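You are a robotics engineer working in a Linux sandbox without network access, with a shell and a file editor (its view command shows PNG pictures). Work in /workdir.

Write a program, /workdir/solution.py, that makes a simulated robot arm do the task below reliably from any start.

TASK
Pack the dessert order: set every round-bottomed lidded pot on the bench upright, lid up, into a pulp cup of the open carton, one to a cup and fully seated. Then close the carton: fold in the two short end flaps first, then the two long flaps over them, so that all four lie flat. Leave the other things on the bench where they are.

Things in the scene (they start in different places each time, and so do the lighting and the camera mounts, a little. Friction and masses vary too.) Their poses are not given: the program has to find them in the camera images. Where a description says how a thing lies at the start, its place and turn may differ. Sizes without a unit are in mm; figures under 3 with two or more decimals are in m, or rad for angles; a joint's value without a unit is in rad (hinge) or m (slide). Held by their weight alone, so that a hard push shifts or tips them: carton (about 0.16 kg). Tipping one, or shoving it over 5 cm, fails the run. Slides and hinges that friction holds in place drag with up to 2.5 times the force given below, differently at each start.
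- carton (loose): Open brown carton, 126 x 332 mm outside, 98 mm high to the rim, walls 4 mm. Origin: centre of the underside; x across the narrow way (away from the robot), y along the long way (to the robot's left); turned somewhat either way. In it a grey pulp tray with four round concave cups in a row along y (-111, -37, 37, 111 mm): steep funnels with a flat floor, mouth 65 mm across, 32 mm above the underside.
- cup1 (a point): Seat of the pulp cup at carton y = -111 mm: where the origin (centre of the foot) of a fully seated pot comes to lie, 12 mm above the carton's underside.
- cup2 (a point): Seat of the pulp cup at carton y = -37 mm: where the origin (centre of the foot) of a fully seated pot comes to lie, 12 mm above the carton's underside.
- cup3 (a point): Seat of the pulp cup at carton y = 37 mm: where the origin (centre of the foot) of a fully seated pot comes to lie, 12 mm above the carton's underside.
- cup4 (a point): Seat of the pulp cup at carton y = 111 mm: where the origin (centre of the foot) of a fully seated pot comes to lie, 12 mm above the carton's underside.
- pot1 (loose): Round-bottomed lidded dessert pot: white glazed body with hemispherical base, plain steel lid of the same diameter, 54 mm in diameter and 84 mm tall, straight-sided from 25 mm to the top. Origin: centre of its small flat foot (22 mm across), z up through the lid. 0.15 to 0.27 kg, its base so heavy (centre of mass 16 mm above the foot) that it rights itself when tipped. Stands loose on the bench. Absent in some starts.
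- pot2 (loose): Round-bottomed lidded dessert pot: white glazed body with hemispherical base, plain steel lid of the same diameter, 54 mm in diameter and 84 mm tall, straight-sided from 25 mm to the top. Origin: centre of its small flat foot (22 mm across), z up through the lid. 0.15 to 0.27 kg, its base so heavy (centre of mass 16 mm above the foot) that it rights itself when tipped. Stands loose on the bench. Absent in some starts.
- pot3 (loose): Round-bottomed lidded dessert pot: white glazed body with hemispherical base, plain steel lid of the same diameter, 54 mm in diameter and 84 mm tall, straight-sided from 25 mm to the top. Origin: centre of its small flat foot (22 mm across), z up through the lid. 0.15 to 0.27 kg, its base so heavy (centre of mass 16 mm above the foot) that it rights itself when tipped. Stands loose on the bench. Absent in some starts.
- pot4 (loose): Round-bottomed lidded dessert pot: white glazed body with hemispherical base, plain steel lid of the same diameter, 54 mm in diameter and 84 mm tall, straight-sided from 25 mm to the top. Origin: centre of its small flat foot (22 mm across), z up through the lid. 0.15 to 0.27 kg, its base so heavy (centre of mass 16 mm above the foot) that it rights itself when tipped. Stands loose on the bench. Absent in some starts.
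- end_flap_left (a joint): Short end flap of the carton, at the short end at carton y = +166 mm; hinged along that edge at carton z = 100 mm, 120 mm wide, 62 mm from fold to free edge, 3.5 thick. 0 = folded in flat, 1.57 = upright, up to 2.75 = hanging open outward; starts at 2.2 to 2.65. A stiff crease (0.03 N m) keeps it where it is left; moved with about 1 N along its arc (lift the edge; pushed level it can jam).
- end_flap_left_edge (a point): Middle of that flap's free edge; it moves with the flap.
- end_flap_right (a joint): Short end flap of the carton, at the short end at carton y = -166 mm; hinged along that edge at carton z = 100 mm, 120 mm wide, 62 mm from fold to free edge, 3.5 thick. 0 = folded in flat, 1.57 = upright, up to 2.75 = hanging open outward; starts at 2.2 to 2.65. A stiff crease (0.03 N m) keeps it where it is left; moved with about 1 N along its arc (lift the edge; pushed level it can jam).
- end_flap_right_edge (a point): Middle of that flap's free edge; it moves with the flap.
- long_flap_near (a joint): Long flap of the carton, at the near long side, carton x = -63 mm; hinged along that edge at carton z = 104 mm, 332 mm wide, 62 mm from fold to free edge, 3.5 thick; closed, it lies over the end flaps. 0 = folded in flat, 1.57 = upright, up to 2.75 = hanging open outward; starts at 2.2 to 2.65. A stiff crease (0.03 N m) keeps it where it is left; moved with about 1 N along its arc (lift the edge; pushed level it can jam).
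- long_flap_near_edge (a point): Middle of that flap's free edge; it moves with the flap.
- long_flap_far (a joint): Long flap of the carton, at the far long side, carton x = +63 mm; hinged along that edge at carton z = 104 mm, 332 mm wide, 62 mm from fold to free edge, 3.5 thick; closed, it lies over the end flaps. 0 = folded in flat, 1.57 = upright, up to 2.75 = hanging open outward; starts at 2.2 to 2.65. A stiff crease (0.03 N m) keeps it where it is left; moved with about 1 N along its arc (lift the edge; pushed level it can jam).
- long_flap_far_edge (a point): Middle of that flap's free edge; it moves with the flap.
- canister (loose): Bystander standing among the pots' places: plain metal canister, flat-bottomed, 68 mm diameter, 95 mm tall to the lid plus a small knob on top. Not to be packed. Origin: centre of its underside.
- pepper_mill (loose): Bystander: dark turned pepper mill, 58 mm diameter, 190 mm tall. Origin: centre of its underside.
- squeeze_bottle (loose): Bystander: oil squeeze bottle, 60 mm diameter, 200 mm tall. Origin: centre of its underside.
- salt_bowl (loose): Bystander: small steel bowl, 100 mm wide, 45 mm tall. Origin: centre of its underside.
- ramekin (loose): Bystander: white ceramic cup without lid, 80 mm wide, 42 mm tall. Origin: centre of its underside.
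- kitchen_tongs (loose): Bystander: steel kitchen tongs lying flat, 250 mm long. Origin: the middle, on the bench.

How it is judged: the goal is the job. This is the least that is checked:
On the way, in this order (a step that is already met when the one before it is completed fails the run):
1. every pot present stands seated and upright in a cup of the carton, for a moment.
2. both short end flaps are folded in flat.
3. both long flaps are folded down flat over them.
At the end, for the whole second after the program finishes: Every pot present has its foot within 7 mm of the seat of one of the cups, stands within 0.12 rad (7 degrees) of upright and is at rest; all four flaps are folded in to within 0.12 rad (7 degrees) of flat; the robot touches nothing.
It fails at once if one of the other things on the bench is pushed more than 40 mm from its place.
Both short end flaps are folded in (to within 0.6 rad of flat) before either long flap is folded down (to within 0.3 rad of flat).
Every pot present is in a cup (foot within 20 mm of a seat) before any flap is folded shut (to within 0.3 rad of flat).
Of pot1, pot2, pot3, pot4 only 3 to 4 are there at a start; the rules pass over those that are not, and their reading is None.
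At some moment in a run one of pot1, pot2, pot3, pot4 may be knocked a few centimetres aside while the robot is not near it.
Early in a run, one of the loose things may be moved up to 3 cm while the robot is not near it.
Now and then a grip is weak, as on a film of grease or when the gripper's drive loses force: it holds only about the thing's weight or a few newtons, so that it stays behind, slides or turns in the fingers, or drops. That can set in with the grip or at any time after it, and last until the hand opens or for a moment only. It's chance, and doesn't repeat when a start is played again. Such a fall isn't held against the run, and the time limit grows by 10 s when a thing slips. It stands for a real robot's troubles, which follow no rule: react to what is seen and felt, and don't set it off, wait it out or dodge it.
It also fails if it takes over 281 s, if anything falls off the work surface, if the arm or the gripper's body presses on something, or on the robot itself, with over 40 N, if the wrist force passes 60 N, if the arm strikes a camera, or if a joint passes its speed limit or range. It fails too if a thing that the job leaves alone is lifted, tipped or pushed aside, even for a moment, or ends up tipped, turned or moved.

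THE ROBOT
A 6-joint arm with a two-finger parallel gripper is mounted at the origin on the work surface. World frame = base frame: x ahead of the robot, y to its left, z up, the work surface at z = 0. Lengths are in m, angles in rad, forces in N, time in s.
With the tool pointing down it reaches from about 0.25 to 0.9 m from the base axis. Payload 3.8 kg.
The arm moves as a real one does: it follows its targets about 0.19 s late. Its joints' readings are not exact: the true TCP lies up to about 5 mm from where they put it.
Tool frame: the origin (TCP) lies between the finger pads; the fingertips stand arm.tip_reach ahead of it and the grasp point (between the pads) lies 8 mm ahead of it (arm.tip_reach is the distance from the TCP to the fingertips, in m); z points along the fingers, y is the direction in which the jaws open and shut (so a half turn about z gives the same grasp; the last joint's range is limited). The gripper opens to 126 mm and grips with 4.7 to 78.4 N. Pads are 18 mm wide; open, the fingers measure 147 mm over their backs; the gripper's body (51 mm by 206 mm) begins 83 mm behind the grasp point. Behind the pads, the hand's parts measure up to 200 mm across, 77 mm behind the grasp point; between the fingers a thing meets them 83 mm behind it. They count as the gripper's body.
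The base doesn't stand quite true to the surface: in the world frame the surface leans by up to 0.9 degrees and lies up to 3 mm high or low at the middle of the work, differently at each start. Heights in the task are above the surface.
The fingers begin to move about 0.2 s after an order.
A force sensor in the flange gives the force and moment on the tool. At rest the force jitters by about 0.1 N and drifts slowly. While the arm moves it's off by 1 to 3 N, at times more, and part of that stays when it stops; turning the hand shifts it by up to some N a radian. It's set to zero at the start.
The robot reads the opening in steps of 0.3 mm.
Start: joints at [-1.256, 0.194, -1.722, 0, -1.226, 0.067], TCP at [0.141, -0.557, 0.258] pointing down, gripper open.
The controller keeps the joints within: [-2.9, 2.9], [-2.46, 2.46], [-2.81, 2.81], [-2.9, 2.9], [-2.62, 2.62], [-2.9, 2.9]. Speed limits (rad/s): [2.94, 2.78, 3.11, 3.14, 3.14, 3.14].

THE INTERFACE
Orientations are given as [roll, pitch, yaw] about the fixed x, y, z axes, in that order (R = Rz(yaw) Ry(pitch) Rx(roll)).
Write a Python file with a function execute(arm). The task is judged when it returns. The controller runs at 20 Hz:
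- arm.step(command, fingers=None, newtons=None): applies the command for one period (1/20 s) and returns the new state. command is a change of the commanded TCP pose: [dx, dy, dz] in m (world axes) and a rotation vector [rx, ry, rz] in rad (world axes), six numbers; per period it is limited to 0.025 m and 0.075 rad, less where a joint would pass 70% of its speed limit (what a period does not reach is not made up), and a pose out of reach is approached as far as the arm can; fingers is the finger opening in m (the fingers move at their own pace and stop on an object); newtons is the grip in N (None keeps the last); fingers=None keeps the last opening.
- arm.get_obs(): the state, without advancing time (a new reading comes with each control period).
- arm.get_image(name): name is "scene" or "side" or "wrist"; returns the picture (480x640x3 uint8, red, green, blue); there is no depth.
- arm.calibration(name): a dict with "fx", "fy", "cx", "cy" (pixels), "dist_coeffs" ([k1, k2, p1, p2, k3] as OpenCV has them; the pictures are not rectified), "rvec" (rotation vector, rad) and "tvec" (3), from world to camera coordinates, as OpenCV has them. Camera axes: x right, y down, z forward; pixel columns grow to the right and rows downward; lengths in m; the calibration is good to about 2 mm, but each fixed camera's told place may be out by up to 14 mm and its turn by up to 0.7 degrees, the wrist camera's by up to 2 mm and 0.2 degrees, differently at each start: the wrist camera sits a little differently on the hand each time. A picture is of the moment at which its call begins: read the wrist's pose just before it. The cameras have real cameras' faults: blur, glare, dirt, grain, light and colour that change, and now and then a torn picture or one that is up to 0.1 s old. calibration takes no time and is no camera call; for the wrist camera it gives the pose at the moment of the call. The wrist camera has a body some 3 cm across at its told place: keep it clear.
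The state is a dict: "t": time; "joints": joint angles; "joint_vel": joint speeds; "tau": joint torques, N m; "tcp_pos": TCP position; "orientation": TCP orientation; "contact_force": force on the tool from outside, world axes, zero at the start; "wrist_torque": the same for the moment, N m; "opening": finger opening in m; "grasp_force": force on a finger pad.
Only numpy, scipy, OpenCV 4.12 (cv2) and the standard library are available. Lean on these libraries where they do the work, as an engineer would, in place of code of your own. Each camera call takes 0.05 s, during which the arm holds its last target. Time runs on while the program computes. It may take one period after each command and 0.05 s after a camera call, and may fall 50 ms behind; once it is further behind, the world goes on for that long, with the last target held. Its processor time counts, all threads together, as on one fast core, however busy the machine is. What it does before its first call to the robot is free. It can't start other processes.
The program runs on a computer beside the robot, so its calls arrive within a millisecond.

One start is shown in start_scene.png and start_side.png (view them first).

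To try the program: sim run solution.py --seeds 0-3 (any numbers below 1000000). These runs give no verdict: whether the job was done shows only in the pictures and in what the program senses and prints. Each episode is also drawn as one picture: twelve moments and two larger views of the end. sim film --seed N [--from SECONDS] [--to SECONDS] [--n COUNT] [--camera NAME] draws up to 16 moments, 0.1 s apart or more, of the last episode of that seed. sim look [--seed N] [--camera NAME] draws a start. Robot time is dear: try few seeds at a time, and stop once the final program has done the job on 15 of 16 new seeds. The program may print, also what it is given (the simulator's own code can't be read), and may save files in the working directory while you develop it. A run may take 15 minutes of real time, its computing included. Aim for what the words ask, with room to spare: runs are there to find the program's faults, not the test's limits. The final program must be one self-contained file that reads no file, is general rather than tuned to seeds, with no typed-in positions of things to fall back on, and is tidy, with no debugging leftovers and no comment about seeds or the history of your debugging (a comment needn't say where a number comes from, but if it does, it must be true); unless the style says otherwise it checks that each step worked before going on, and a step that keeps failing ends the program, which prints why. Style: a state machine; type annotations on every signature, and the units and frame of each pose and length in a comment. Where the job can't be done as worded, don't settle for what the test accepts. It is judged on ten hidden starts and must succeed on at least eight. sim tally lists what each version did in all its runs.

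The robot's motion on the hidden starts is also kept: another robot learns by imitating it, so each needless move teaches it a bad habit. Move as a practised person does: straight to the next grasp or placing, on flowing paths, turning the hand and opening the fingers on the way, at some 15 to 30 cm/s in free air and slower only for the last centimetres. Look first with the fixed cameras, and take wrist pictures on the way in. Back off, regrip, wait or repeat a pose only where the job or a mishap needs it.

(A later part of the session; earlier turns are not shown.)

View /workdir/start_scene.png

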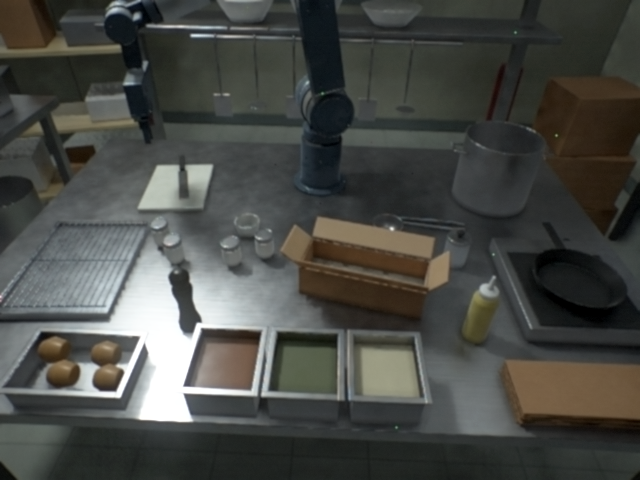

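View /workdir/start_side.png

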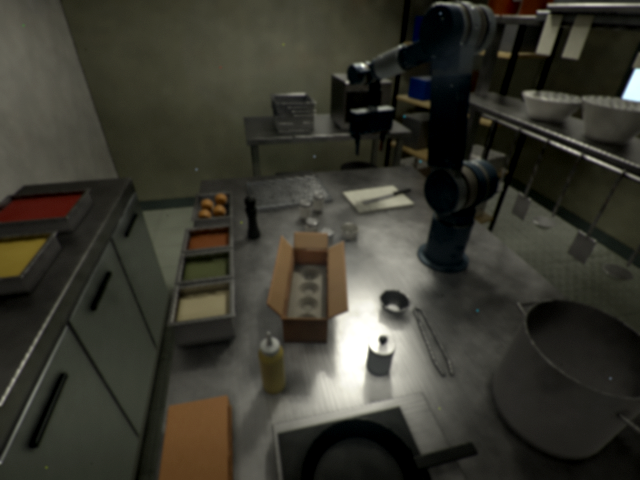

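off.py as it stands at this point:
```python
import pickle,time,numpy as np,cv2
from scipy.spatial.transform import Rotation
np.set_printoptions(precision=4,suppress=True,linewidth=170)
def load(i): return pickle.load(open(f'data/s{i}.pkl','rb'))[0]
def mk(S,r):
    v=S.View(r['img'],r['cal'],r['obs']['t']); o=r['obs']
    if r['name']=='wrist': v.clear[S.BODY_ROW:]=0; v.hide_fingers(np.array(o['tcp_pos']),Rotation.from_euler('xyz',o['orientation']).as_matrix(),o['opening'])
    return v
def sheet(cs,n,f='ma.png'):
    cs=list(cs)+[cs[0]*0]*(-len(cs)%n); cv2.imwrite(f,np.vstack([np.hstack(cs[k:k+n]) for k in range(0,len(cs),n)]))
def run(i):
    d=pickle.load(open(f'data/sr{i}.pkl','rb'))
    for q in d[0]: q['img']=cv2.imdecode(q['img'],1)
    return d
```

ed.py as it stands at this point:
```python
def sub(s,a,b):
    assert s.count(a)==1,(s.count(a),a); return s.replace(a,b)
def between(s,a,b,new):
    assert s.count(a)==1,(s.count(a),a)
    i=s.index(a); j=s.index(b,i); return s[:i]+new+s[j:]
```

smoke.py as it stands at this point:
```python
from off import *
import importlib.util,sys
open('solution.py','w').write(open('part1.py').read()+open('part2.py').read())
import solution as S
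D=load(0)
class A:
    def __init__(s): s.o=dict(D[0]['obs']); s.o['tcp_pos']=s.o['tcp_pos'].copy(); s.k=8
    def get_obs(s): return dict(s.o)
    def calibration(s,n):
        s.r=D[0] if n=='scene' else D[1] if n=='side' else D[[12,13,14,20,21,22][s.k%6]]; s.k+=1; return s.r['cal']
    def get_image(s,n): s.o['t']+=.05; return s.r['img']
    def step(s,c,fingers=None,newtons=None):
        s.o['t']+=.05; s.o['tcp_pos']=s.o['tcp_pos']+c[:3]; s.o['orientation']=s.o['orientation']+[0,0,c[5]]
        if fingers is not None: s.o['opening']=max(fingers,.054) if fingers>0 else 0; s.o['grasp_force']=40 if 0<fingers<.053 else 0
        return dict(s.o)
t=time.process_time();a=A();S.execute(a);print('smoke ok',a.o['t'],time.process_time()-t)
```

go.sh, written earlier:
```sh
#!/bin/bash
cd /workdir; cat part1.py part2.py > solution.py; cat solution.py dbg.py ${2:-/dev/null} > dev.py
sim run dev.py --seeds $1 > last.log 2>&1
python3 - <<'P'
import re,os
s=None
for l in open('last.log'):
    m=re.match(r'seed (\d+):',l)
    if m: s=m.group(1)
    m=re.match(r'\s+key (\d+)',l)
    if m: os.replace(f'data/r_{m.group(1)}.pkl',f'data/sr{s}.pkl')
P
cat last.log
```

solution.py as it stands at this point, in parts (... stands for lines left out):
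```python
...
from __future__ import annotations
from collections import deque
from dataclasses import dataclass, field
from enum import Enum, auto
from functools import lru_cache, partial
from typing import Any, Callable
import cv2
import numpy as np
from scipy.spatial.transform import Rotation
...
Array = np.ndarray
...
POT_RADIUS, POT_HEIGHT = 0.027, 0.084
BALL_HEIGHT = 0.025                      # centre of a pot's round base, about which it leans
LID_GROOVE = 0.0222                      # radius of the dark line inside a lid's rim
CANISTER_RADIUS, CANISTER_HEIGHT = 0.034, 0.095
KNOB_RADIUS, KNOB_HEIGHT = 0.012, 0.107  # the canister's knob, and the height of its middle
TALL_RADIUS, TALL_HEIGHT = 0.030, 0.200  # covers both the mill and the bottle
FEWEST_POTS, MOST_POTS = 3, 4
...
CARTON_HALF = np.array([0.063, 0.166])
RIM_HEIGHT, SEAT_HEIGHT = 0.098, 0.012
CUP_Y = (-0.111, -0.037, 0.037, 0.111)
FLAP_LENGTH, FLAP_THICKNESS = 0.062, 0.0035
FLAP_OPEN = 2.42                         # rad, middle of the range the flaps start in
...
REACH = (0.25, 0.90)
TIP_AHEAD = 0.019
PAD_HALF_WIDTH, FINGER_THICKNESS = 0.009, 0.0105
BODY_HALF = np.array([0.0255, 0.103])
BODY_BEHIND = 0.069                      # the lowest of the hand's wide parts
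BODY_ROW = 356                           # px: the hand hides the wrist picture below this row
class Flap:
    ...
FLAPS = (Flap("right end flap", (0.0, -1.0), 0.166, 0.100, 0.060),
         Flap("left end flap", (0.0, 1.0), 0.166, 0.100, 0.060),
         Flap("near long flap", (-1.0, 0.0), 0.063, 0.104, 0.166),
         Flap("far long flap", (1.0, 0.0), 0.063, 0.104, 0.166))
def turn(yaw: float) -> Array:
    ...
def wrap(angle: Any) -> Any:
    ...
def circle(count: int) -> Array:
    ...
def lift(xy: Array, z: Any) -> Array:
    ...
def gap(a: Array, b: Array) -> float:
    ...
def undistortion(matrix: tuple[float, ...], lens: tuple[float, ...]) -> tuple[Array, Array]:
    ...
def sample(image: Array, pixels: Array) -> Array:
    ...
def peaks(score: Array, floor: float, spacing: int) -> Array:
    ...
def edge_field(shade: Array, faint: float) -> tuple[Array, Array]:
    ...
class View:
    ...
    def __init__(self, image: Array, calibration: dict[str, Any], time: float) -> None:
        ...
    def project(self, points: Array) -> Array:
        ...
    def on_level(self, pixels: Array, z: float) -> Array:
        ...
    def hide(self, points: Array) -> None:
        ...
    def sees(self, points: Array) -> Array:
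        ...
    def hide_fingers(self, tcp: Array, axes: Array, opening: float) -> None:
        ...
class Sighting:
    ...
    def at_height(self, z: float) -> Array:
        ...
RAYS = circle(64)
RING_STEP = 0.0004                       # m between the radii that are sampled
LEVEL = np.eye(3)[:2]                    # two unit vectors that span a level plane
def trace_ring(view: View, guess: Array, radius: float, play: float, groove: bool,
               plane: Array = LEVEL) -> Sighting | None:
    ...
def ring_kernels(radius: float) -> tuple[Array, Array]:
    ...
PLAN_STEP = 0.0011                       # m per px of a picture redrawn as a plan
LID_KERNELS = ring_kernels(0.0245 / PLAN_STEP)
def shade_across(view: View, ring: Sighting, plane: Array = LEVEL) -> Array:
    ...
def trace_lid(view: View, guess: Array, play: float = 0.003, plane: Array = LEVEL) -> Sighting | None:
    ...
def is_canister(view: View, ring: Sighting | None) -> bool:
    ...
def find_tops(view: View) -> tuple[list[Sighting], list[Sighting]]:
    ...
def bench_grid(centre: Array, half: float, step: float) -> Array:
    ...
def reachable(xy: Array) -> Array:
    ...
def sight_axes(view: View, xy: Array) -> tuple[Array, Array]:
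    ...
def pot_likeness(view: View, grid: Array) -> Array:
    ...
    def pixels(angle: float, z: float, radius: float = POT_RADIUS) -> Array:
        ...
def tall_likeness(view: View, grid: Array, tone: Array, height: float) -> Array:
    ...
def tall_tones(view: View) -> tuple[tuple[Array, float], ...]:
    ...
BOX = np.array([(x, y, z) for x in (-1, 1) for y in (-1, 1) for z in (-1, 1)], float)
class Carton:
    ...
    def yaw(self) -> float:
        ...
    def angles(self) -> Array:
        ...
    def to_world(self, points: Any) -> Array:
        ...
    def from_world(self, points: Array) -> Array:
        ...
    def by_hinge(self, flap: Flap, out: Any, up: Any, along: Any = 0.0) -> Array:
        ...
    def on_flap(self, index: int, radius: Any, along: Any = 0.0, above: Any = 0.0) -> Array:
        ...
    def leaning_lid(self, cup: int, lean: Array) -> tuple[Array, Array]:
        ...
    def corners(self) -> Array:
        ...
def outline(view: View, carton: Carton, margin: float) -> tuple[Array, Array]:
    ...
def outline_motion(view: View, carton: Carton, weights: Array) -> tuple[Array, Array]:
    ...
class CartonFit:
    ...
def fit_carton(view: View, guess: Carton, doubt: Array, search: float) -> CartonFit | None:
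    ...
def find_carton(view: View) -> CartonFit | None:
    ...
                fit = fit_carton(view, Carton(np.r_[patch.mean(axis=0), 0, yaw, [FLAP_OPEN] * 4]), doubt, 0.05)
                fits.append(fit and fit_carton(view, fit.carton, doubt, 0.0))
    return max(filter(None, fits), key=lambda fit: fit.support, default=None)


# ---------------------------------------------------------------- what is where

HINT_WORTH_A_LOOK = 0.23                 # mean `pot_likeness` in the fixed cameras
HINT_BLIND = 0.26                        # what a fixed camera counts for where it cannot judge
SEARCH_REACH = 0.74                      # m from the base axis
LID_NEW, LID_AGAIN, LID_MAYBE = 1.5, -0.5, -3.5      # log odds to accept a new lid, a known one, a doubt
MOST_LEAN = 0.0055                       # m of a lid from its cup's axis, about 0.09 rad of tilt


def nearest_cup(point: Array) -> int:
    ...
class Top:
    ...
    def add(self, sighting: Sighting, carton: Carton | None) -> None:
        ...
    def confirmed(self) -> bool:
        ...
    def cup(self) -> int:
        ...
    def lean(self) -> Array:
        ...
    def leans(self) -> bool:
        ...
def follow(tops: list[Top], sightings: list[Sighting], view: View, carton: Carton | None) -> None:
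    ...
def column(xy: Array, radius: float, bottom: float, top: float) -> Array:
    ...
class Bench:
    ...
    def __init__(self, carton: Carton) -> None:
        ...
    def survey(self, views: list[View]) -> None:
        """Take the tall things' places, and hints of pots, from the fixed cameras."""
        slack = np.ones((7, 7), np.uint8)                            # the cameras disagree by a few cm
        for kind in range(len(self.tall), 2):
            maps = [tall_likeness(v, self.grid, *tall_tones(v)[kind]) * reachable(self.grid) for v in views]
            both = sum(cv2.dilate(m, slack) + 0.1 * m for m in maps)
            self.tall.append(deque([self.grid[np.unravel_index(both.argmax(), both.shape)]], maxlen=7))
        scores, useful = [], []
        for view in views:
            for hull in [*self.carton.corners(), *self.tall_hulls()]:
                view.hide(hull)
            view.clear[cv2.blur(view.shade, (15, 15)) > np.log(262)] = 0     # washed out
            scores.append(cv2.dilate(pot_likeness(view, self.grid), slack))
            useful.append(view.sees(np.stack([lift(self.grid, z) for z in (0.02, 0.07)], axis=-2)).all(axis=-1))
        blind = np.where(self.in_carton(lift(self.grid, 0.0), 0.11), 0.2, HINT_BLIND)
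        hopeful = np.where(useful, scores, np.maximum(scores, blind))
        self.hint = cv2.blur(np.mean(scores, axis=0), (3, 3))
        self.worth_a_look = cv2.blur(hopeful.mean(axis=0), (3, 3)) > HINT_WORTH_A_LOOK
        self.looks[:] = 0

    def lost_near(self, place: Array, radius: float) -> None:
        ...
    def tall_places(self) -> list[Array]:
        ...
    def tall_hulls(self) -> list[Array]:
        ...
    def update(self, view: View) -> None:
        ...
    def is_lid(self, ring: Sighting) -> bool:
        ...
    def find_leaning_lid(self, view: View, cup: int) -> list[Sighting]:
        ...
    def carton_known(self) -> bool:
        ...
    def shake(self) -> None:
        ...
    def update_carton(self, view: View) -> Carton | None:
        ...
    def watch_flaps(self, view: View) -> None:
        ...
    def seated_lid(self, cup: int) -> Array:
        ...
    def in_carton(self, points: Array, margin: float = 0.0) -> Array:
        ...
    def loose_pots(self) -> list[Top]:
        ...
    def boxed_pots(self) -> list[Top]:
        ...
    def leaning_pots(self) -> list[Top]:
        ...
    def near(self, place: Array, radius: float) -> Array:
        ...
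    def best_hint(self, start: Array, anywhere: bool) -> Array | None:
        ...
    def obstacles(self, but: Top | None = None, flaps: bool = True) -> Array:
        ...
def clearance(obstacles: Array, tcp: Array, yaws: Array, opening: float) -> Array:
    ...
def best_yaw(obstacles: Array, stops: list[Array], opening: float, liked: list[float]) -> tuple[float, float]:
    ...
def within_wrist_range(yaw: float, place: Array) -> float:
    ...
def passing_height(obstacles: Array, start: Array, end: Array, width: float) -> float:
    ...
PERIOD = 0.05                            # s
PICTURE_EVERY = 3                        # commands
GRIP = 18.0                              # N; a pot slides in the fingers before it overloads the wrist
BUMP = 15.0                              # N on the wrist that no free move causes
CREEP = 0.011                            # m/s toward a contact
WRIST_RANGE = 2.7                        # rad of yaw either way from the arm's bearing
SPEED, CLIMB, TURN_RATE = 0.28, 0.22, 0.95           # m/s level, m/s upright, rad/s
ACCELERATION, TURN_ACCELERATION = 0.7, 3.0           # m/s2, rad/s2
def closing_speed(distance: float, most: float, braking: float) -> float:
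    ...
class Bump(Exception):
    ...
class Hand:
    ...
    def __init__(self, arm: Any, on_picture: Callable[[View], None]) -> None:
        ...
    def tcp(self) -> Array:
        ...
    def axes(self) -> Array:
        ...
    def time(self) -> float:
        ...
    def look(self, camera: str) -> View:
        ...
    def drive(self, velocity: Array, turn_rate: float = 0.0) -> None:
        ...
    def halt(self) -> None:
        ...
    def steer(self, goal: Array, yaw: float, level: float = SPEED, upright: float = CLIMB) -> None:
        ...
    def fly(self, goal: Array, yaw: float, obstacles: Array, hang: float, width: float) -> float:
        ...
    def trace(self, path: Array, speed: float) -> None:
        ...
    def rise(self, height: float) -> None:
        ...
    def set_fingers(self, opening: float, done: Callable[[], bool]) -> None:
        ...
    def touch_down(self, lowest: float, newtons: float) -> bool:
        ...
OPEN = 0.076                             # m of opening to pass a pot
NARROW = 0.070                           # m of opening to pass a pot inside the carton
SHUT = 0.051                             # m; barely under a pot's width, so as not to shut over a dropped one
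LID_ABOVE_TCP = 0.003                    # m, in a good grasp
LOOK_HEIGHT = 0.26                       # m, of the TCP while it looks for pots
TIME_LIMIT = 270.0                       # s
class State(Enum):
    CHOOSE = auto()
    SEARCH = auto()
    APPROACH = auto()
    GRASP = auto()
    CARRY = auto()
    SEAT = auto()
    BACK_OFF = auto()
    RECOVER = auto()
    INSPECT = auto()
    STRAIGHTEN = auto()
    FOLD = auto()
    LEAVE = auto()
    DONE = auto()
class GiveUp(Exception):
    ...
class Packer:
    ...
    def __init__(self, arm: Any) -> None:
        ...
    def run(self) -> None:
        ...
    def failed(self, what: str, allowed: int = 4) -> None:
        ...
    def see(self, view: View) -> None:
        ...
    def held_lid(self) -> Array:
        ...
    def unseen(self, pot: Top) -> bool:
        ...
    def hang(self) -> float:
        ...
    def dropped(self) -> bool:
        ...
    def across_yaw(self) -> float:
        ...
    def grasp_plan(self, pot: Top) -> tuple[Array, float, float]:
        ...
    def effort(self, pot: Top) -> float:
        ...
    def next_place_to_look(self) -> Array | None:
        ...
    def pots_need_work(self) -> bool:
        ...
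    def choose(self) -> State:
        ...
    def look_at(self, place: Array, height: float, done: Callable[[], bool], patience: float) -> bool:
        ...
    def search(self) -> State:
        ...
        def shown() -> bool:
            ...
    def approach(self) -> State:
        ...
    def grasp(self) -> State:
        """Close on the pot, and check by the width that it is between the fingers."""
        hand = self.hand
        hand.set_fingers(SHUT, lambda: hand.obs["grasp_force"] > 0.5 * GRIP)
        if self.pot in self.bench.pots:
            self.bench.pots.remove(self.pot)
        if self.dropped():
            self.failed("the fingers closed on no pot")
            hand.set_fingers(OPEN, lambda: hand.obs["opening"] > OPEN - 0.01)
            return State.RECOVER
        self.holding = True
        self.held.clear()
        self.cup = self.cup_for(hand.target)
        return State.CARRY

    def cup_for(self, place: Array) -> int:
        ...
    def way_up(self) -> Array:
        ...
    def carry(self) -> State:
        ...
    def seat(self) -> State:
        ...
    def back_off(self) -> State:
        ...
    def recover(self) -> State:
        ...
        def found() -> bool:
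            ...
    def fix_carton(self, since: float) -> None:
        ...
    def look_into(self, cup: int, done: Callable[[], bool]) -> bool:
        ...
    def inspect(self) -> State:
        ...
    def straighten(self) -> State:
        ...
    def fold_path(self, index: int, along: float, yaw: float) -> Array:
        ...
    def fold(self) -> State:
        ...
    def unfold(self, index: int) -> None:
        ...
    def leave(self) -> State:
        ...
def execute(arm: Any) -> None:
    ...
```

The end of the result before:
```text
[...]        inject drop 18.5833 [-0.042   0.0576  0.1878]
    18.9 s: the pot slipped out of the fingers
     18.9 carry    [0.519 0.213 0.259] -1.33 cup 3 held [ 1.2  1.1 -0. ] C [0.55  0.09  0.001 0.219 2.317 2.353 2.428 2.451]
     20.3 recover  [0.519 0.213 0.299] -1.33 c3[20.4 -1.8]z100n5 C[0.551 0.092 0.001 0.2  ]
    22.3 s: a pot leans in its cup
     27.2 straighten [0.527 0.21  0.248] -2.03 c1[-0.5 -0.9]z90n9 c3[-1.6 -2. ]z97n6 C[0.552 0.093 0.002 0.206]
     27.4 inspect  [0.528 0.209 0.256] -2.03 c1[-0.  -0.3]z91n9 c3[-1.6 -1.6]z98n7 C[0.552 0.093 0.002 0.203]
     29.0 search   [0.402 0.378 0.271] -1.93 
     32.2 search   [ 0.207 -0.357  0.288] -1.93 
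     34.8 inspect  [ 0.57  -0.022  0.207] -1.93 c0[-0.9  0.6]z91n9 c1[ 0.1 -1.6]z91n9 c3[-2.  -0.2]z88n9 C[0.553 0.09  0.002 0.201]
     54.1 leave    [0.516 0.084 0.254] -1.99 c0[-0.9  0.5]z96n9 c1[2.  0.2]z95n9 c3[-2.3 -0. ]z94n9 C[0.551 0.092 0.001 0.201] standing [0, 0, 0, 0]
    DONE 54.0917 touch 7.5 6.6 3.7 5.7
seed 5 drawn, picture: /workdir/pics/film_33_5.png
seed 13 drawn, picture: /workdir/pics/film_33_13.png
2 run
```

```bash
cd /workdir && cat > h4.py <<'E'
from off import *
import solution as S,sys
ims=[]
for a in sys.argv[1:]:
    P,log,ev,_,looks=pickle.load(open(f'data/sr{a}.pkl','rb'))
    for q in P[:2]: q['img']=cv2.imdecode(q['img'],1)
    V=[mk(S,p) for p in P[:2]]
    f=max(filter(None,map(S.find_carton,V)),key=lambda f:f.support); B=S.Bench(f.carton); B.survey(V)
    m=B.worth_a_look&(looks<3)&S.reachable(B.grid)&B.near(np.zeros(2),.74)
    for v,r in zip(V,P):
        c=r['cal'];im=cv2.undistort(r['img'],np.array([[c['fx'],0,c['cx']],[0,c['fy'],c['cy']],[0,0,1]]),np.array(c['dist_coeffs']))[:,:,::-1].copy()
        for p in v.project(S.lift(B.grid[m],0.)): cv2.circle(im,tuple(p.astype(int)),0,(0,0,255))
        for o,t,e in log:
            if e=='search': cv2.circle(im,tuple(v.project(np.r_[t[:2],0]).astype(int)),0,(0,255,0))
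        ims.append(cv2.resize(im,None,fx=1.4,fy=1.4))
sheet(ims,2)
E
python3 h4.py 13 5
```

View /workdir/ma.png

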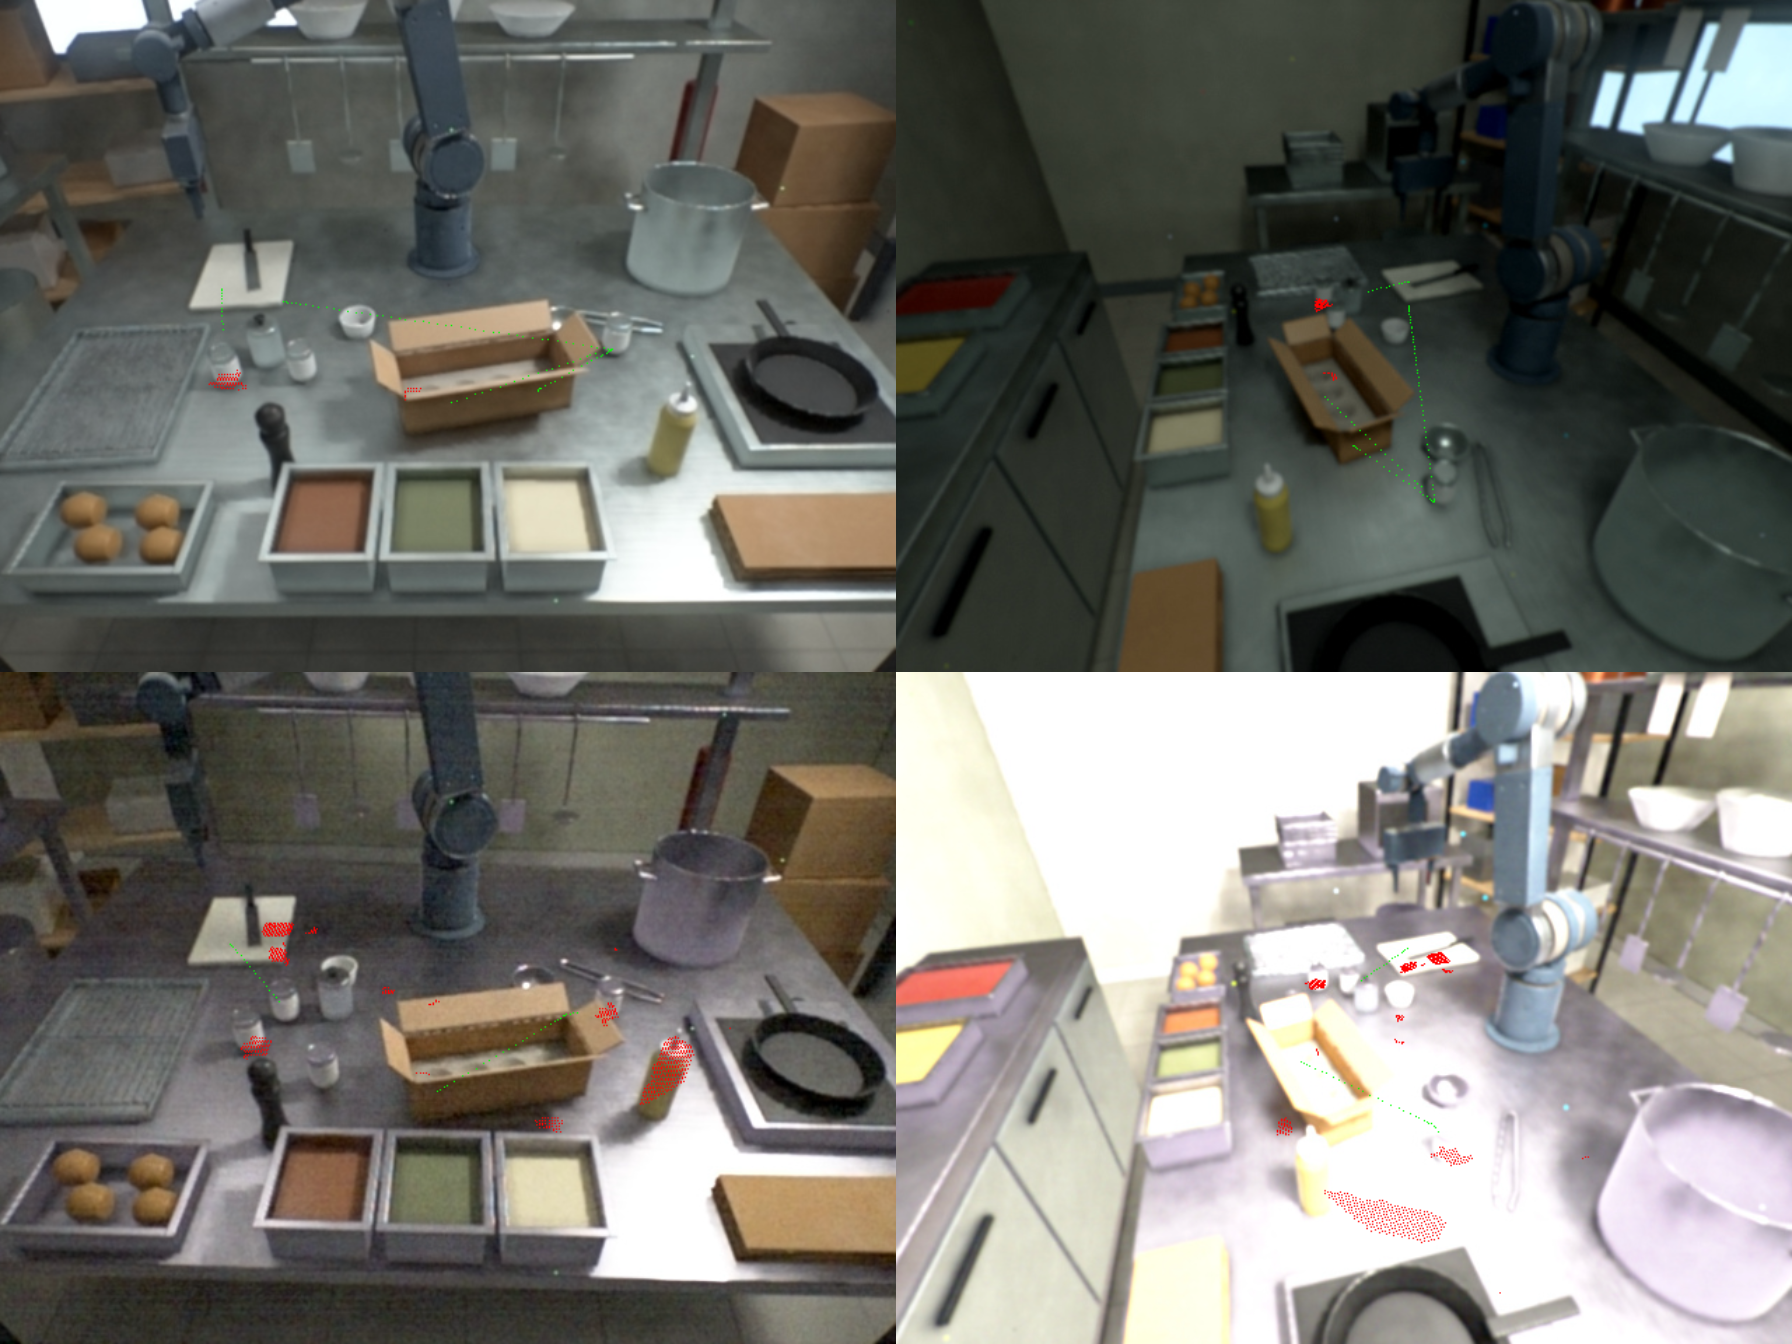

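```bash
cd /workdir && cat > p.py <<'E'
from ed import *
s=open('part2.py').read()
s=sub(s,"""HINT_WORTH_A_LOOK = 0.23                 # mean `pot_likeness` in the fixed cameras
""","""HINT_WORTH_A_LOOK = (0.23, 0.33)         # mean `pot_likeness` that earns a short and a long trip
TRIPS = (0.48, 0.65)                     # m from the carton: a short and a long one
""")
s=sub(s,"""        self.worth_a_look = cv2.blur(hopeful.mean(axis=0), (3, 3)) > HINT_WORTH_A_LOOK
""","""        trip = np.linalg.norm(self.grid - self.carton.state[:2], axis=-1)
        self.worth_a_look = cv2.blur(hopeful.mean(axis=0), (3, 3)) > np.interp(trip, TRIPS, HINT_WORTH_A_LOOK)
""")
s=sub(s,"""        self.holding = True
""","""        self.holding = True
        self.bench.worth_a_look[self.bench.near(hand.target, 0.07)] = False      # the hint was of this pot
""")
open('part2.py','w').write(s)
E
python3 p.py && python3 smoke.py > sm.log && awk 'length>120{print FILENAME": "FNR}' solution.py; tail -1 sm.log;  ./go.sh 100-103 | grep -v "printed:\|key" | cut -c1-170
```

```text
smoke ok 43.349999999999675 8.466097103
seed 100: ran (54.64 s, 0.94 s of it while the program computed)
  peaks (forces smoothed over 0.04 s; joint_speed as a share of its limit): {'wrist_N': 22.7, 'joint_speed': 0.31}
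      1.8 search   [ 0.309 -0.501  0.305] -1.32 
      3.4 approach [ 0.512 -0.414  0.091] -1.58 pot [ 0.5113 -0.4139  0.0838] n=9 cartonframe [ 0.0541 -0.4432] room 27
      7.3 carry    [ 0.543 -0.072  0.111] -1.58 cup 0 held [ 0.3  0.7 -1.9] C [ 0.571  0.034  0.    -0.273  2.466  2.42   2.301  2.448]
      9.0 seat     [ 0.538 -0.072  0.11 ] -1.58  C[ 0.571  0.034  0.    -0.273]
     11.0 approach [ 0.539 -0.308  0.088] -1.72 pot [ 0.538  -0.3077  0.0822] n=9 cartonframe [ 0.059  -0.3387] room 31
     14.7 carry    [0.585 0.07  0.111] -1.72 cup 2 held [ 0.6  0.9 -2.7] C [ 0.574  0.035  0.001 -0.278  2.458  2.42   2.271  2.402]
     16.4 seat     [0.58  0.069 0.107] -1.72 c0[-0.7  0.3]z94n9 C[ 0.574  0.035  0.001 -0.278]
     18.9 approach [ 0.552 -0.213  0.087] -1.77 pot [ 0.5509 -0.2135  0.0813] n=9 cartonframe [ 0.0444 -0.2453] room 5
     22.1 carry    [ 0.566 -0.001  0.11 ] -1.77 cup 1 held [ 0.5  0.9 -3. ] C [ 0.575  0.035  0.    -0.284  2.462  2.42   2.31   2.405]
     24.0 seat     [ 0.561 -0.001  0.101] -1.77 c0[-0.5 -1.5]z96n9 c2[ 0.4 -0.9]z95n4 C[ 0.575  0.035  0.    -0.284]
     26.1 search   [0.459 0.35  0.304] -1.77 
     27.6 approach [0.463 0.455 0.089] -1.82 pot [0.4642 0.4547 0.0822] n=8 cartonframe [-0.2165  0.3741] room 105
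     31.4 carry    [0.603 0.142 0.111] -1.82 cup 3 held [ 0.5  1.  -2.3] C [ 0.572  0.035  0.    -0.271  2.462  2.441  2.258  2.405]
     33.1 seat     [0.599 0.14  0.098] -1.82 c0[-0.4 -0.3]z95n9 c2[ 1.9 -1. ]z95n9 c1[-0.  -0.1]z91n9 C[ 0.572  0.035  0.    -0.271]
     33.9 inspect  [0.602 0.141 0.199] -1.82 c0[-0.4 -0.3]z95n9 c2[ 1.6 -0.3]z95n9 c1[-0.  -0.1]z90n9 c3[ 1.1 -0.5]z96n6 C[ 0.572  0.035  0.    -0.271]
     53.1 leave    [0.608 0.027 0.252] -1.83 c0[-0.4 -0.3]z94n9 c2[-2.1 -0.4]z94n9 c1[-1.9 -0.6]z94n9 c3[-0.6  0.3]z92n9 C[ 0.576  0.037  0.    -0.295] standing [0, 0, 0,
    DONE 53.1 touch 8.6 6.5 6.2 7.1 7.2 5.8 6.4 6.1
seed 101: ran (59.28 s, 1.03 s of it while the program computed)
  peaks (forces smoothed over 0.04 s; joint_speed as a share of its limit): {'wrist_N': 20.1, 'joint_speed': 0.3}
      2.4 search   [ 0.276 -0.242  0.303] -1.32 
      4.2 approach [ 0.498 -0.203  0.089] -1.38 pot [ 0.4965 -0.2028  0.0831] n=9 cartonframe [-0.0932 -0.2809] room 37
      7.8 carry    [0.563 0.074 0.107] -1.38 cup 1 held [ 0.7  0.7 -3. ] C [ 0.559  0.109 -0.001  0.102  2.47   2.32   2.609  2.494]
      9.3 seat     [0.558 0.072 0.106] -1.38  C[ 0.559  0.109 -0.001  0.102]
     11.7 approach [ 0.544 -0.275  0.09 ] -1.42 pot [ 0.5437 -0.2749  0.084 ] n=9 cartonframe [-0.0554 -0.3801] room 36
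     15.3 carry    [ 0.571 -0.     0.107] -1.42 cup 0 held [ 1.   0.8 -2.6] C [0.559 0.108 0.001 0.105 2.479 2.32  2.609 2.494]
     16.7 seat     [ 0.566 -0.001  0.099] -1.42 c1[-0.3  0.8]z95n5 c0[0.3 0.1]z95n2 C[0.559 0.108 0.001 0.105]
     19.2 approach [ 0.563 -0.39   0.094] -1.96 pot [ 0.5624 -0.3904  0.0869] n=9 cartonframe [-0.0499 -0.4964] room 20
     23.6 carry    [0.556 0.147 0.108] -1.76 cup 2 held [ 1.1  0.7 -2.2] C [ 0.559  0.109 -0.001  0.103  2.466  2.32   2.612  2.494]
     25.0 seat     [0.55  0.145 0.108] -1.76 c1[-0.6 -0.6]z96n9 c0[0.3 1. ]z94n9 C[ 0.559  0.109 -0.001  0.103]
     27.7 approach [ 0.577 -0.452  0.169] -1.63 pot [ 0.578  -0.4644  0.1029] n=1 cartonframe [-0.0404 -0.5723] room 50
     31.3 search   [0.548 0.299 0.303] -1.63 
     32.8 approach [0.525 0.377 0.091] -1.56 pot [0.5261 0.3734 0.082 ] n=8 cartonframe [-0.0023  0.2673] room 21
     35.9 carry    [0.546 0.221 0.111] -1.56 cup 3 held [ 1.8  0.7 -0.1] C [ 0.557  0.109 -0.     0.104  2.471  2.439  2.612  2.373]
     37.6 seat     [0.541 0.219 0.108] -1.56 c1[-0.7 -3.6]z90n9 c0[0.6 0.6]z90n9 c2[ 0.2 -1.5]z95n9 C[ 0.557  0.109 -0.     0.104]
     38.3 inspect  [0.545 0.22  0.198] -1.56 c1[-0.7 -3.6]z88n9 c0[0.6 0.6]z90n9 c2[ 0.2 -0.8]z96n9 c3[ 0.6 -0.7]z96n6 C[ 0.557  0.109 -0.     0.104]
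     57.6 leave    [0.523 0.106 0.252] -1.68 c1[-1.5 -0.8]z89n9 c0[0.1 0.8]z86n9 c2[0.1 0.6]z92n9 c3[-0.1  0.7]z90n9 C[0.558 0.109 0.003 0.107] standing [0, 0, 0, 0]
    DONE 57.6083 touch 9.6 9.0 9.9 8.0 5.5 6.4 5.5 3.4
seed 102: ran (46.41 s, 0.91 s of it while the program computed)
  peaks (forces smoothed over 0.04 s; joint_speed as a share of its limit): {'wrist_N': 22.9, 'joint_speed': 0.23}
      1.8 search   [ 0.295 -0.47   0.301] -1.32 
      3.5 approach [ 0.538 -0.332  0.087] -1.39 pot [ 0.537  -0.3308  0.0779] n=9 cartonframe [-0.0393 -0.3713] room 54
      7.1 carry    [ 0.544 -0.04   0.108] -1.39 cup 0 held [ 0.3 -0.  -1.6] C [ 0.528  0.069 -0.004  0.142  2.52   2.52   2.349  2.543]
      8.7 seat     [ 0.539 -0.041  0.102] -1.39  C[ 0.528  0.069 -0.004  0.142]
     10.6 approach [ 0.492 -0.238  0.082] -1.55 pot [ 0.4911 -0.2377  0.0769] n=9 cartonframe [-0.0802 -0.2983] room 21
     14.1 carry    [0.533 0.032 0.105] -1.55 cup 1 held [ 0.2 -0.  -3. ] C [ 0.528  0.069 -0.004  0.142  2.517  2.52   2.346  2.543]
     15.7 seat     [0.528 0.032 0.104] -1.55 c0[-1.1  0. ]z97n9 C[ 0.528  0.069 -0.004  0.142]
     17.4 search   [0.401 0.253 0.298] -1.55 
     18.9 approach [0.361 0.329 0.091] -1.49 pot [0.3616 0.3289 0.0834] n=8 cartonframe [-0.1282  0.2773] room 30
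     22.3 carry    [0.513 0.184 0.108] -1.49 cup 3 held [ 1.   0.  -1.5] C [ 0.529  0.074 -0.001  0.145  2.517  2.478  2.321  2.543]
     23.8 seat     [0.509 0.181 0.101] -1.49 c0[-0.9  1.4]z94n9 c1[1.3 0.1]z95n9 c3[ 0.8 -1.8]z95n2 C[ 0.529  0.074 -0.001  0.145]
     25.8 search   [0.548 0.469 0.276] -1.49 
     44.9 leave    [0.567 0.077 0.254] -1.51 c0[-0.6  1.3]z93n9 c1[-0.3 -0.8]z96n9 c3[ 0.7 -0.1]z96n9 C[ 0.533  0.073 -0.002  0.15 ] standing [0, 0, 0, 0]
    DONE 44.9083 touch 9.6 8.3 9.6 6.4 7.6 8.1 8.4
seed 103: ran (55.83 s, 1.03 s of it while the program computed)
  peaks (forces smoothed over 0.04 s; joint_speed as a share of its limit): {'wrist_N': 24.26, 'joint_speed': 0.46}
      2.4 search   [ 0.328 -0.271  0.302] -1.32 
      3.9 approach [ 0.371 -0.206  0.084] -1.80 pot [ 0.3708 -0.2057  0.0762] n=8 cartonframe [-0.1552 -0.2579] room 24
    4.8 s: the pot slipped out of the fingers
      4.8 carry    [ 0.367 -0.204  0.107] -1.80 cup 1 held [ 0.  0. -3.] C [ 0.565  0.024  0.001 -0.161  2.406  2.42   2.333  2.52 ]
      6.2 recover  [ 0.523 -0.11   0.284] -1.80  C[ 0.572  0.026  0.003 -0.163]
      8.4 approach [ 0.362 -0.209  0.106] -1.76 pot [ 0.3613 -0.2038  0.0796] n=9 cartonframe [-0.1705 -0.2617] room 31
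    8.8 s: the fingers closed on no pot
    9.0 s: the hand bumped into something
      9.2 back_off [ 0.361 -0.209  0.099] -1.76 
     11.6 approach [ 0.618 -0.307  0.094] -2.01 pot [ 0.6149 -0.3109  0.0933] n=9 cartonframe [ 0.0974 -0.3255] room 22
     15.4 carry    [0.581 0.061 0.117] -2.01 cup 2 held [-1.5  2.1  5.1] C [ 0.574  0.027 -0.    -0.168  2.273  2.42   2.208  2.552]
     17.1 seat     [0.576 0.06  0.109] -2.01  C[ 0.574  0.027 -0.    -0.168]
     19.7 approach [ 0.363 -0.203  0.083] -1.86 pot [ 0.3626 -0.2059  0.0789] n=9 cartonframe [-0.168  -0.2642] room 38
     23.3 carry    [ 0.567 -0.011  0.111] -1.86 cup 1 held [ 0.  0. -3.] C [ 0.573  0.027 -0.001 -0.169  2.262  2.42   2.202  2.552]
     25.0 seat     [ 0.562 -0.01   0.097] -1.86 c2[-0.3 -1.2]z96n5 C[ 0.573  0.027 -0.001 -0.169]
     27.6 approach [ 0.639 -0.254  0.091] -0.93 pot [ 0.6384 -0.2543  0.0834] n=9 cartonframe [ 0.1118 -0.2659] room 21
     30.8 carry    [ 0.557 -0.084  0.114] -1.44 cup 0 held [-0.   2.   1.3] C [ 0.573  0.025 -0.002 -0.168  2.271  2.42   2.218  2.551]
     32.4 seat     [ 0.552 -0.084  0.107] -1.44 c2[-0.3 -1.2]z97n5 c1[-0.9 -1.4]z96n5 C[ 0.573  0.024 -0.001 -0.169]
     34.8 search   [0.395 0.344 0.289] -1.44 
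     35.6 search   [0.496 0.359 0.299] -1.44 
     54.3 leave    [0.607 0.019 0.253] -1.44 c2[-0.2 -0.1]z99n9 c1[-2.2 -1.2]z98n9 c0[-0.2 -0.2]z92n9 C[ 0.568  0.029 -0.002 -0.156] standing [0, 0, 0, 0]
    DONE 54.275 touch 7.2 6.5 9.3 7.2 6.4 7.2 8.6
seed 100 drawn, picture: /workdir/pics/film_37_100.png
seed 101 drawn, picture: /workdir/pics/film_37_101.png
seed 102 drawn, picture: /workdir/pics/film_37_102.png
seed 103 drawn, picture: /workdir/pics/film_37_103.png
4 run
```

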